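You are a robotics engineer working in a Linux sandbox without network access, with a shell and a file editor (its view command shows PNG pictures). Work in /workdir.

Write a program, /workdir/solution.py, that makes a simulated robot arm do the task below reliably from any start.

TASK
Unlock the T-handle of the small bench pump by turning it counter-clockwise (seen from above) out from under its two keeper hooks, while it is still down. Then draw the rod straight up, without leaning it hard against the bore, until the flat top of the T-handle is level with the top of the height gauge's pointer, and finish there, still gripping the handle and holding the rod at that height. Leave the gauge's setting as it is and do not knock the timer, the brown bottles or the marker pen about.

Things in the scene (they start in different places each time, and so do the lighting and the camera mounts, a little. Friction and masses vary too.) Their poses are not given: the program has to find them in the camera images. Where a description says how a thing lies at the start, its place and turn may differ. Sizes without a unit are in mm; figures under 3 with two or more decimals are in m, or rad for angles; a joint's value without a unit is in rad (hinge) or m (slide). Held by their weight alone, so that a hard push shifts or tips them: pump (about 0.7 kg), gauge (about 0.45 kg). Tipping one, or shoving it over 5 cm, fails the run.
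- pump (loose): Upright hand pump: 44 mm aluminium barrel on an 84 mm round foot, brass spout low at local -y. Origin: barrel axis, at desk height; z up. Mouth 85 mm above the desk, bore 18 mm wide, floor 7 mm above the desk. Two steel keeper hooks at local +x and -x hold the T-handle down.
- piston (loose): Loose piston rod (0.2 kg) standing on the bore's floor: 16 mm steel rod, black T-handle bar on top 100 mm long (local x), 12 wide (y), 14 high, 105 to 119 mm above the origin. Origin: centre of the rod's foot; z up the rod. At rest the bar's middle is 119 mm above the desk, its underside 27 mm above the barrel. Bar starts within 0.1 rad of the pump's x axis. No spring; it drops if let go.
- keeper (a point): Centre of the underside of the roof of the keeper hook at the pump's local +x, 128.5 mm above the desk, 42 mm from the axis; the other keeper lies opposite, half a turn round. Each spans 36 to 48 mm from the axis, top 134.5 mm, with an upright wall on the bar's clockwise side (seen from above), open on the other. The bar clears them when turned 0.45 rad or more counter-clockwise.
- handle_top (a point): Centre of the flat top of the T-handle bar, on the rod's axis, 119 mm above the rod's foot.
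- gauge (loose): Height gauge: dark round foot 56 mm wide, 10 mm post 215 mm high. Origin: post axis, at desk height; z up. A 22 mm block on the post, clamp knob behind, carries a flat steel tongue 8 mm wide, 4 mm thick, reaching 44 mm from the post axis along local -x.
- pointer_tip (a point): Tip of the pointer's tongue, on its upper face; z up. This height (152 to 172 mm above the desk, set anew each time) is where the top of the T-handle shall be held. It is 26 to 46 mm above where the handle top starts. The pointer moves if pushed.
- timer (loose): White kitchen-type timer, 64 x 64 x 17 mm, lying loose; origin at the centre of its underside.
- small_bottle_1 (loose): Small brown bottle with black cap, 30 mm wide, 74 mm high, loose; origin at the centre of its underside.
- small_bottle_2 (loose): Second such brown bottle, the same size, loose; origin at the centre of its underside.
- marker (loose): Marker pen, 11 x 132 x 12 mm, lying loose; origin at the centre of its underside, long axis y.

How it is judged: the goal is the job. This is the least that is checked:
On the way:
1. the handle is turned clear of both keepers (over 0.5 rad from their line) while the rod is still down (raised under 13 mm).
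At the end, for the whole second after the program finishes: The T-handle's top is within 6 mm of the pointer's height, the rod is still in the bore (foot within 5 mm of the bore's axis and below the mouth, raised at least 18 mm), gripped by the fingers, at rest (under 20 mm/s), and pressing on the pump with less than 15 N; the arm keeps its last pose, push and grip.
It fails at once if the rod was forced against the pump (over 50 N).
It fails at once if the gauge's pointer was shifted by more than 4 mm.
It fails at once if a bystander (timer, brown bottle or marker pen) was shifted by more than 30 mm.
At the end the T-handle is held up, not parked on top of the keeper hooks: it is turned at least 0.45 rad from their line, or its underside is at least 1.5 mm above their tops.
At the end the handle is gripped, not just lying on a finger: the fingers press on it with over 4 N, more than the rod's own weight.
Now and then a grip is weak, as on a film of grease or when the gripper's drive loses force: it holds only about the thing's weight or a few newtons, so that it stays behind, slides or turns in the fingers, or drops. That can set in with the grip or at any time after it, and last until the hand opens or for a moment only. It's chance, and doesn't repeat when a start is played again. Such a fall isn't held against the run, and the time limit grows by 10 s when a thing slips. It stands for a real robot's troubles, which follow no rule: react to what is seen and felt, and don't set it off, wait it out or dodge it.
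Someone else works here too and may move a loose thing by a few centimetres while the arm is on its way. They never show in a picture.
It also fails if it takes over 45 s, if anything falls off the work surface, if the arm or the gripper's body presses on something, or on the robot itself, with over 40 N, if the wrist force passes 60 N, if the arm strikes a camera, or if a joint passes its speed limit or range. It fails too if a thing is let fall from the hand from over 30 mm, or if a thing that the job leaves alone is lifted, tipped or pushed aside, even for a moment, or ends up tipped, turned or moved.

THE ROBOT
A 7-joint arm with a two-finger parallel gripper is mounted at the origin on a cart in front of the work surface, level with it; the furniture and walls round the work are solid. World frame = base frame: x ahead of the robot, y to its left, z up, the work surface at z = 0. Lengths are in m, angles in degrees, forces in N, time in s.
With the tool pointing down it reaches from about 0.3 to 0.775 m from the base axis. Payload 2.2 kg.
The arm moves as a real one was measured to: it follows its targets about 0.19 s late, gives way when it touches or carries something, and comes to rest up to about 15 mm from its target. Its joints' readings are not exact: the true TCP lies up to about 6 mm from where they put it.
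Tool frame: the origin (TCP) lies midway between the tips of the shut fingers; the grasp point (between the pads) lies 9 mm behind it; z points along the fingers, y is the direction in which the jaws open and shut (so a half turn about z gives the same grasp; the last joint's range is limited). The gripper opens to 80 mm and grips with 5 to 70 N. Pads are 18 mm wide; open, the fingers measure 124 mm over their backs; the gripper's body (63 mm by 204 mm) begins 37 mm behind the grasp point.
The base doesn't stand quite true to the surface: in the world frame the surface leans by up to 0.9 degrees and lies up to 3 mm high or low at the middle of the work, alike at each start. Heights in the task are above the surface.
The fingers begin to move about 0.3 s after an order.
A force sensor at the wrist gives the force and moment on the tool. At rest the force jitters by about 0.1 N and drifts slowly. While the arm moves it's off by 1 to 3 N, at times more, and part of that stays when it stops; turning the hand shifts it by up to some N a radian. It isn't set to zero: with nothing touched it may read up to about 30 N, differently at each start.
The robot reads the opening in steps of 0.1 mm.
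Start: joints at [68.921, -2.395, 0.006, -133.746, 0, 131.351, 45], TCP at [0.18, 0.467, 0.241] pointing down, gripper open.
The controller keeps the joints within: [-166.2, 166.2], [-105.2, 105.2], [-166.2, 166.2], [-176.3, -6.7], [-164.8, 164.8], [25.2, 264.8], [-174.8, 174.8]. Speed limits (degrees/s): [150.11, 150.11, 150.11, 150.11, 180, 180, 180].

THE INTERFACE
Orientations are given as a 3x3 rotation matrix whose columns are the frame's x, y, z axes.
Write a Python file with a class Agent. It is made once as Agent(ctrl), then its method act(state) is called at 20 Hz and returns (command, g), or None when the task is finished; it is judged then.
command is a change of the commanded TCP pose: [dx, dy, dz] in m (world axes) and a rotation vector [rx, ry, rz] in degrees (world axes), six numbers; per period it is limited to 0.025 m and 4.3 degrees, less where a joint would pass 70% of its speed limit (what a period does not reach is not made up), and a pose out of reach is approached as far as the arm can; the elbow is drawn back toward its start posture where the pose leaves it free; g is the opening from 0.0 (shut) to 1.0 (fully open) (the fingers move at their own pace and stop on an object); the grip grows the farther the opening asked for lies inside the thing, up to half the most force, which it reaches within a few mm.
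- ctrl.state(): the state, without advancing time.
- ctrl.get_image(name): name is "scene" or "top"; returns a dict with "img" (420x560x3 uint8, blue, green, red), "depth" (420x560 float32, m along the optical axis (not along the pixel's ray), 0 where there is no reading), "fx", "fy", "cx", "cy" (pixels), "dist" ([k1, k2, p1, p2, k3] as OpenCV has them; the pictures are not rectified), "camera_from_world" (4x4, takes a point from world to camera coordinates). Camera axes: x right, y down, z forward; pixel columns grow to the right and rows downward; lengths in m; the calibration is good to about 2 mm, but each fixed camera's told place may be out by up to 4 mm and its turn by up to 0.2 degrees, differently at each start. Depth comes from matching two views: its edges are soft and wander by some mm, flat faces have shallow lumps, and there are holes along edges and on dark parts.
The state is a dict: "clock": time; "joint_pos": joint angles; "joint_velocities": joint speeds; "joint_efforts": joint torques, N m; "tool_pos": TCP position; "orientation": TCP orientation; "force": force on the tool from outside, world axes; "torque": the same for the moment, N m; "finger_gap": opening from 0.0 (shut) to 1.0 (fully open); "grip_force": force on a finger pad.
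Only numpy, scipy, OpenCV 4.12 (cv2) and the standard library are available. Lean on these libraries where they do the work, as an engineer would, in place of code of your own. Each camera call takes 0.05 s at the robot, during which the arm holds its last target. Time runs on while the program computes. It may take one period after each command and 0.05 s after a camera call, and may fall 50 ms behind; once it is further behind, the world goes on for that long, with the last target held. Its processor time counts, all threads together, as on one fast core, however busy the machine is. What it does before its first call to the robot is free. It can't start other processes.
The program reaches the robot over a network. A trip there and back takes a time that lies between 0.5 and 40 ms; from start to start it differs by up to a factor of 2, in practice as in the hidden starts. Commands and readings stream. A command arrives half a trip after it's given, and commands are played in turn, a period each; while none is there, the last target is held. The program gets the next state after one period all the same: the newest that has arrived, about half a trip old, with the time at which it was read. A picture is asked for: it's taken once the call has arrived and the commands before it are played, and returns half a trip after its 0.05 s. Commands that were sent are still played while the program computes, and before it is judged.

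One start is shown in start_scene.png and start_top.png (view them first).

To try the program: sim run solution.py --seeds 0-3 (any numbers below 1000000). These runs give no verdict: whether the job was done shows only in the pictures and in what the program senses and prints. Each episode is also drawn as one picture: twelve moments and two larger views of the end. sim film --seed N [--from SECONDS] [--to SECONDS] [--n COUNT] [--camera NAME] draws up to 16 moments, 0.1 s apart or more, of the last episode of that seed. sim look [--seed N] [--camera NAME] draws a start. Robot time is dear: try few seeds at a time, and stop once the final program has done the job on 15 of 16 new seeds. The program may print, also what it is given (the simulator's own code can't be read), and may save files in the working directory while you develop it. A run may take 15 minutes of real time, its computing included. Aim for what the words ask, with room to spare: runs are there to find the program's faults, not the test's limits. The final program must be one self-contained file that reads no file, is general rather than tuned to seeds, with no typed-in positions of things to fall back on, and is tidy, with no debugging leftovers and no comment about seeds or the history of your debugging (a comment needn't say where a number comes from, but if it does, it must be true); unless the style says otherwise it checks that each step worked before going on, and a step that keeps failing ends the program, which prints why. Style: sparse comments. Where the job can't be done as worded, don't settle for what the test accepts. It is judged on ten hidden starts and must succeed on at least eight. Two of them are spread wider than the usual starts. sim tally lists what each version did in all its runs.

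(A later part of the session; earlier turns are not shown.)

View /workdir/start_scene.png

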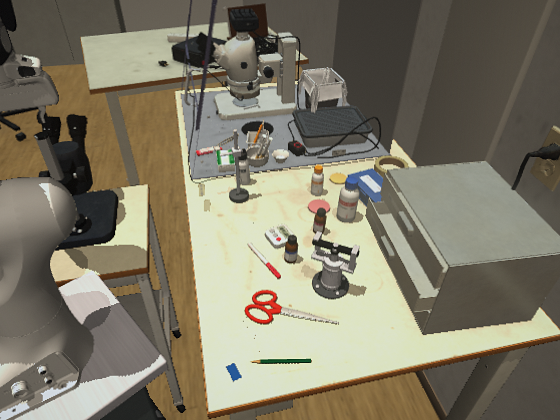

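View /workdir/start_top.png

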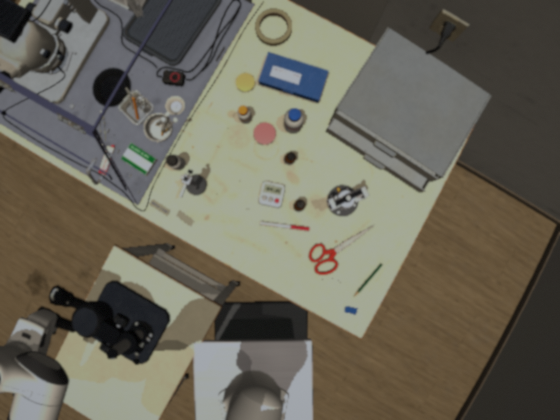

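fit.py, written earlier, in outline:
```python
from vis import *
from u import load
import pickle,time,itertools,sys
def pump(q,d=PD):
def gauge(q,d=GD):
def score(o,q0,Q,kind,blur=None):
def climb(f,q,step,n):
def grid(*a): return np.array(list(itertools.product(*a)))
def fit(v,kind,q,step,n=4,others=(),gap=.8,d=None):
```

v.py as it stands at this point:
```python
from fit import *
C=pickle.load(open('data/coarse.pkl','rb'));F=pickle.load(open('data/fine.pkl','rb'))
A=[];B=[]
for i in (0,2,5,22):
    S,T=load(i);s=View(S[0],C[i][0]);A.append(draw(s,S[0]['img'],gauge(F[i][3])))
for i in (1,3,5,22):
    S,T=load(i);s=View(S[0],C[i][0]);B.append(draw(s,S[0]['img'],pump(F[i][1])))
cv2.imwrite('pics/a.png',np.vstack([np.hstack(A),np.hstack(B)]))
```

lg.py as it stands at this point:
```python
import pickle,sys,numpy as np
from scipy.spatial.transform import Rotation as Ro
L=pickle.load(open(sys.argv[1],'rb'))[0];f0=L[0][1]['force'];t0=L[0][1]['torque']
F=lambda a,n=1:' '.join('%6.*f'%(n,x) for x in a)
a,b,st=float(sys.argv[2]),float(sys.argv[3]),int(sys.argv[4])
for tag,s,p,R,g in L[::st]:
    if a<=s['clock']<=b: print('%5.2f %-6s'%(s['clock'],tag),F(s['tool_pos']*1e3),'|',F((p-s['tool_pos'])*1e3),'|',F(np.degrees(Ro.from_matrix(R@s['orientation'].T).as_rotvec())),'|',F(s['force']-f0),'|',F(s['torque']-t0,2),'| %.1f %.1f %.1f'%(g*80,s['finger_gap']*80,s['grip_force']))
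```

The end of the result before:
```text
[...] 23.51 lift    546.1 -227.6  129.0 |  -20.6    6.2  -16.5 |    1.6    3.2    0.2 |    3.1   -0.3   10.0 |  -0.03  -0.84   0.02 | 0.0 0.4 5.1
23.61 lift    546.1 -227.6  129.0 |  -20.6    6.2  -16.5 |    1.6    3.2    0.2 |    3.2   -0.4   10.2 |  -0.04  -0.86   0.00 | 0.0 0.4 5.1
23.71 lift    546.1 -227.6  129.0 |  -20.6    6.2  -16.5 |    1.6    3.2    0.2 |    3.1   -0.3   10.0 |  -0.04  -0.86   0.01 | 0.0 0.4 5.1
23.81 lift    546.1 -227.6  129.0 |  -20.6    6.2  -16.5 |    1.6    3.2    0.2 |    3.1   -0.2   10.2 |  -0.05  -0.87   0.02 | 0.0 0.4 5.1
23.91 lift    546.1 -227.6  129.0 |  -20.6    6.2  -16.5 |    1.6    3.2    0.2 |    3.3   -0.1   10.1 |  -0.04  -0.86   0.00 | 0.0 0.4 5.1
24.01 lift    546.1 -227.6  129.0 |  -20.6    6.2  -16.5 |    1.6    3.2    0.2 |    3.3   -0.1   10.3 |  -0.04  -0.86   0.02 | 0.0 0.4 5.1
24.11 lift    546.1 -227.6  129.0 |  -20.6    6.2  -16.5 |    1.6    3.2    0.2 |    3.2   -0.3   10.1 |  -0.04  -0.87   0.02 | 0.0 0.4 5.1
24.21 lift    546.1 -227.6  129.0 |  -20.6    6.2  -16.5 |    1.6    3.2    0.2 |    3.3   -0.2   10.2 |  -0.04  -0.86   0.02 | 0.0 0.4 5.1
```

View /workdir/pics/film_34_3.png

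```bash
cd /workdir; cat > v.py <<'E'
from fit import *
R=[]
for i in (3,5):
    L,pics,D,P=pickle.load(open(f'data/e{i}.pkl','rb'));A=[]
    for tag,st,s,t in pics[:4]:
        v=View(s);c=View(s,D).project(np.array([*P[:2],.17])).astype(int)-[45,70]
        im=cv2.resize(s['img'][c[1]:c[1]+140,c[0]:c[0]+90],None,fx=5.5,fy=5.5,interpolation=cv2.INTER_CUBIC)
        p=(v.project(st['tool_pos'])-c+.5)*5.5;cv2.circle(im,tuple(p.astype(int)),2,(0,0,255),-1);A.append(im)
    R.append(np.hstack(A))
cv2.imwrite('pics/a.png',np.vstack(R))
E
python3 v.py;python3 lg.py data/e5.pkl 5 18 6
```

View /workdir/pics/a.png

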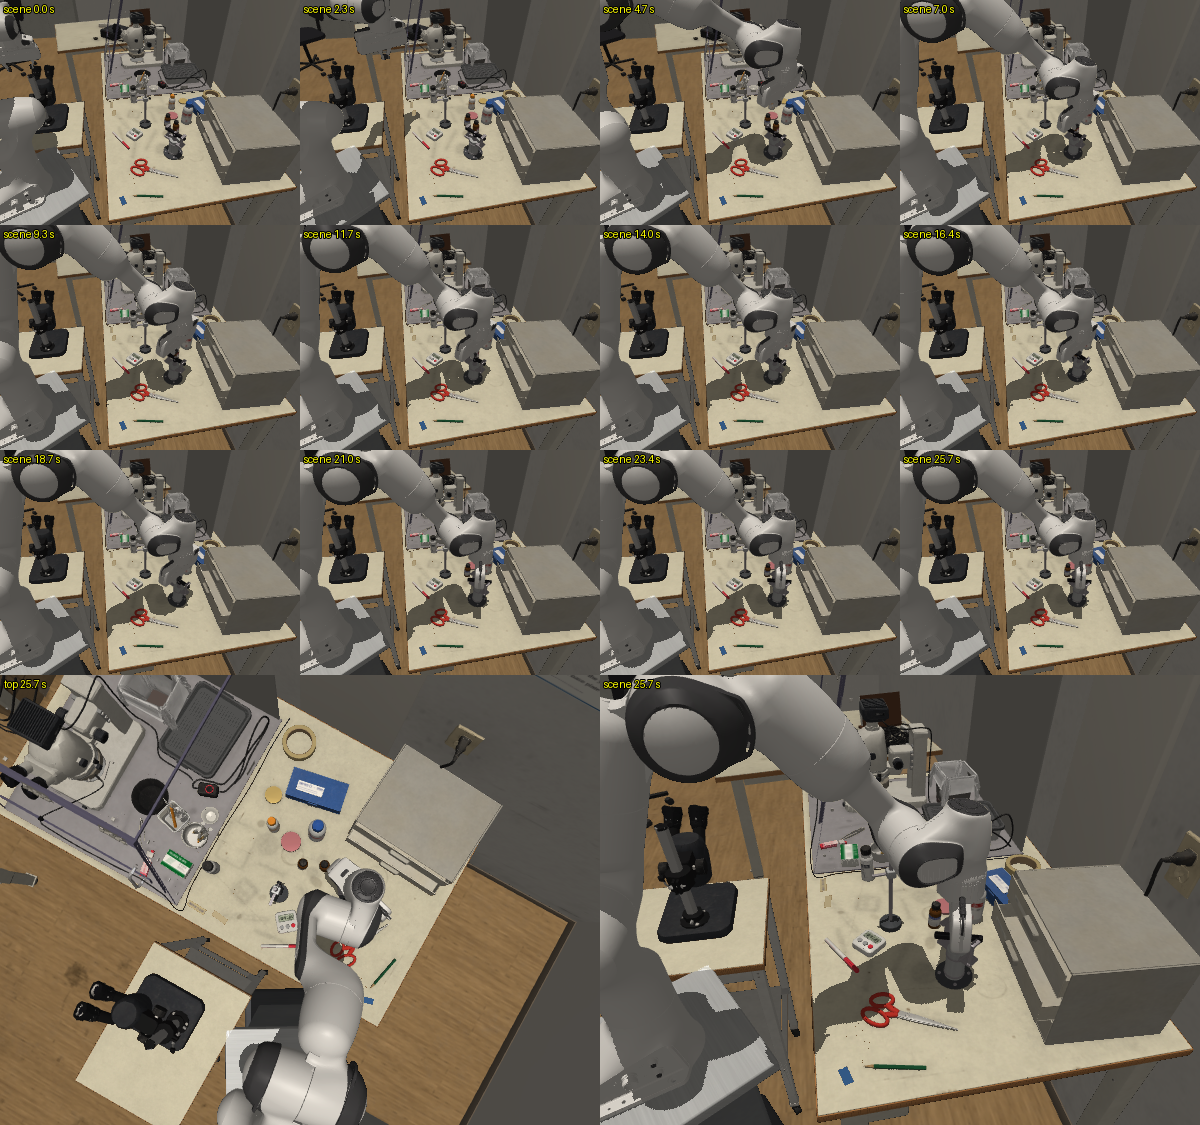

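```text
 5.29 down    451.2 -104.1  205.3 |   -0.1    0.4  -35.7 |    0.6   -0.1    0.2 |   -0.4   -0.1   -0.5 |  -0.02   0.04  -0.02 | 0.0 0.4 0.0
 5.59 down    451.3 -104.1  169.5 |   -0.2    0.4  -12.8 |    0.6   -0.4    0.2 |    0.7    0.2   -0.8 |  -0.03   0.01  -0.00 | 0.0 0.4 0.0
 5.89 down    451.3 -104.4  157.8 |   -0.2    0.7   -1.1 |    0.7   -0.7    0.2 |   -0.1   -0.3   -0.1 |  -0.03   0.01  -0.02 | 0.0 0.4 0.0
 6.19 down    451.4 -104.7  157.8 |   -0.2    1.0   -1.0 |    0.7   -0.7    0.2 |   -0.1   -0.3    0.2 |  -0.03   0.01   0.00 | 0.0 0.4 0.0
 6.49 down    451.4 -104.6  157.7 |   -0.2    0.9   -1.0 |    0.6   -0.7    0.2 |   -0.0   -0.2    0.1 |  -0.03   0.01  -0.00 | 0.0 0.4 0.0
 6.79 settle  451.6 -104.6  157.7 |   -0.6    1.4   -1.5 |    0.9   -1.1    0.3 |   -0.1   -0.3   -0.2 |  -0.02   0.01  -0.01 | 0.0 0.4 0.0
 7.09 settle  452.9 -104.5  158.1 |   -2.8    1.9   -2.9 |    0.9   -0.9    0.3 |   -0.3   -0.2    0.1 |  -0.04   0.03  -0.02 | 0.0 0.4 0.0
 7.39 settle  452.5 -104.1  157.2 |   -3.6    2.0   -2.7 |    0.7   -0.8    0.2 |    0.1   -0.6   -0.3 |  -0.05   0.03  -0.01 | 0.0 0.4 0.0
 7.69 settle  451.5 -103.7  156.1 |   -3.1    1.7   -1.4 |    0.6   -0.8    0.2 |   -0.3   -0.2   -0.2 |  -0.07   0.04  -0.02 | 0.0 0.4 0.0
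 7.99 settle  451.4 -103.6  155.9 |   -3.1    1.6   -0.6 |    0.6   -0.8    0.1 |   -0.1   -0.2   -0.1 |  -0.05   0.02  -0.02 | 0.0 0.4 0.0
 8.29 settle  451.3 -103.6  155.9 |   -3.2    1.5    0.0 |    0.5   -0.8    0.1 |   -0.1   -0.2   -0.1 |  -0.04   0.03  -0.02 | 0.0 0.4 0.0
 8.59 touch   451.3 -103.6  155.9 |   -3.3    1.4    0.0 |    0.4   -0.8    0.1 |   -0.3   -0.2    0.2 |  -0.05   0.04  -0.01 | 0.0 0.4 0.0
 9.03 touch   451.5 -103.6  155.8 |   -3.4    1.4   -2.9 |    0.4   -0.8    0.1 |   -0.1   -0.2    0.2 |  -0.07   0.03  -0.01 | 0.0 0.4 0.0
 9.32 touch   450.6 -103.3  154.7 |   -2.6    1.2   -4.8 |    0.4   -0.7    0.1 |    0.4    0.1    0.5 |  -0.06   0.04  -0.02 | 0.0 0.4 0.0
 9.62 touch   449.9 -103.2  153.0 |   -1.8    1.0   -6.0 |    0.4   -0.6    0.1 |    0.1   -0.2    0.2 |  -0.05   0.05  -0.01 | 0.0 0.4 0.0
 9.93 touch   449.8 -103.2  149.9 |   -1.7    1.0   -6.0 |    0.4   -0.6    0.1 |    0.0    0.1    0.2 |  -0.06   0.02  -0.02 | 0.0 0.4 0.0
10.22 touch   449.8 -103.2  146.9 |   -1.8    1.1   -6.0 |    0.5   -0.6    0.1 |    0.0   -0.2   -0.2 |  -0.06   0.03  -0.00 | 0.0 0.4 0.0
10.53 touch   449.8 -103.3  143.9 |   -1.8    1.1   -6.0 |    0.5   -0.6    0.1 |   -0.3   -0.2    0.2 |  -0.03   0.02  -0.02 | 0.0 0.4 0.0
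10.82 touch   449.8 -103.3  140.9 |   -1.8    1.1   -5.9 |    0.5   -0.6    0.1 |    0.0   -0.1    0.1 |  -0.05   0.04  -0.01 | 0.0 0.4 0.0
11.12 touch   449.8 -103.3  137.8 |   -1.8    1.2   -5.9 |    0.5   -0.6    0.1 |    0.1   -0.2   -0.1 |  -0.05   0.02  -0.02 | 0.0 0.4 0.0
11.43 touch   449.9 -103.3  134.8 |   -1.8    1.2   -5.9 |    0.5   -0.6    0.1 |   -0.2   -0.1    0.3 |  -0.05   0.02  -0.02 | 0.0 0.4 0.0
11.72 touch   449.9 -103.4  131.8 |   -1.8    1.2   -5.9 |    0.5   -0.6    0.1 |   -0.2   -0.1    0.1 |  -0.06   0.03  -0.02 | 0.0 0.4 0.0
12.03 touch   449.9 -103.4  128.8 |   -1.9    1.2   -5.9 |    0.5   -0.6    0.1 |   -0.2   -0.1    0.4 |  -0.04   0.05  -0.01 | 0.0 0.4 0.0
12.32 touch   450.6 -103.5  128.3 |   -2.6    1.4   -8.4 |    0.6   -0.4    0.1 |   -0.9   -0.0    2.8 |  -0.02   0.19  -0.02 | 0.0 0.4 1.4
12.62 hold    450.7 -103.5  128.2 |   -2.7    1.4   -9.3 |    0.6   -0.3    0.1 |   -2.3    0.2    6.1 |   0.03   0.50  -0.01 | 0.0 0.4 3.0
12.93 hold    450.7 -103.5  128.2 |   -2.7    1.4   -9.3 |    0.6   -0.3    0.1 |   -2.3    0.3    6.3 |   0.04   0.51  -0.02 | 0.0 0.4 3.0
13.36 back    450.7 -103.5  128.2 |   -2.7    1.4   -5.3 |    0.6   -0.3    0.1 |   -2.5    0.1    6.2 |   0.05   0.51  -0.02 | 0.0 0.4 3.1
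13.66 back    450.7 -103.5  128.3 |   -2.7    1.4   -1.4 |    0.5   -0.3    0.1 |   -2.0    0.2    4.4 |   0.04   0.47  -0.02 | 40.0 0.4 2.2
13.96 back    450.8 -103.5  128.3 |   -2.7    1.4   -1.4 |    0.5   -0.3    0.1 |   -3.6    0.6    5.8 |   0.12   0.84  -0.01 | 40.0 1.6 2.8
14.26 in      450.7 -103.5  128.3 |   -2.6    1.3   -2.2 |    0.5   -0.3    0.1 |   -2.7    0.2    4.4 |   0.06   0.54  -0.03 | 40.0 29.2 2.2
14.56 in      450.7 -103.5  128.3 |   -2.1    1.3   -9.6 |    0.5   -0.3    0.1 |   -2.3    0.1    4.7 |   0.03   0.44  -0.02 | 40.0 39.9 2.2
14.86 in      450.8 -103.5  128.2 |   -2.0    1.3  -12.4 |    0.5   -0.2    0.1 |   -3.4    0.3    7.7 |   0.06   0.59  -0.03 | 40.0 39.9 3.9
15.16 in      450.9 -103.5  128.2 |   -2.0    1.3  -15.0 |    0.6    0.1    0.1 |   -3.9    0.5    8.3 |   0.08   0.65  -0.02 | 40.0 39.9 4.0
15.46 in      451.1 -103.5  128.0 |   -1.8    1.2  -22.7 |    0.6    0.6    0.1 |   -4.0    0.5   11.1 |   0.07   0.62  -0.03 | 40.0 39.9 5.5
15.76 in      452.1 -103.7  127.8 |   -2.9    1.5  -30.1 |    0.8    1.6    0.1 |   -5.1    0.9   15.7 |   0.10   0.68  -0.02 | 40.0 39.9 8.0
16.06 in      452.2 -103.7  127.6 |   -3.6    1.6  -37.5 |    0.9    2.3    0.1 |   -6.0    0.8   21.0 |   0.13   0.78  -0.02 | 40.0 39.9 10.4
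16.36 in      453.7 -104.0  127.5 |   -6.0    2.1  -44.7 |    1.0    3.1    0.1 |   -6.7    1.0   25.5 |   0.14   0.80  -0.01 | 40.0 39.9 12.6
16.79 close   456.2 -104.6  127.3 |  -10.0    3.0  -49.5 |    1.1    3.8    0.1 |   -7.5    1.3   31.3 |   0.20   0.89  -0.01 | 38.0 39.9 15.3
17.09 close   456.4 -104.6  127.3 |  -10.3    3.0  -49.5 |    1.1    3.8    0.1 |   -5.4    0.9   29.2 |   0.06   0.44  -0.04 | 32.0 39.5 14.3
17.39 close   459.2 -105.2  127.3 |  -13.0    3.6  -49.5 |    1.1    3.9    0.1 |   -4.8    0.9   29.4 |   0.05   0.30  -0.03 | 26.0 33.7 14.5
17.69 close   462.0 -105.8  127.3 |  -15.8    4.2  -49.5 |    1.1    4.0    0.1 |   -3.1    0.2   28.2 |  -0.02  -0.01  -0.04 | 20.0 27.8 14.2
17.99 close   464.7 -106.4  127.3 |  -18.5    4.8  -49.5 |    1.2    4.2    0.1 |   -0.9    0.0   27.9 |  -0.05  -0.27  -0.04 | 14.0 21.8 14.1
```

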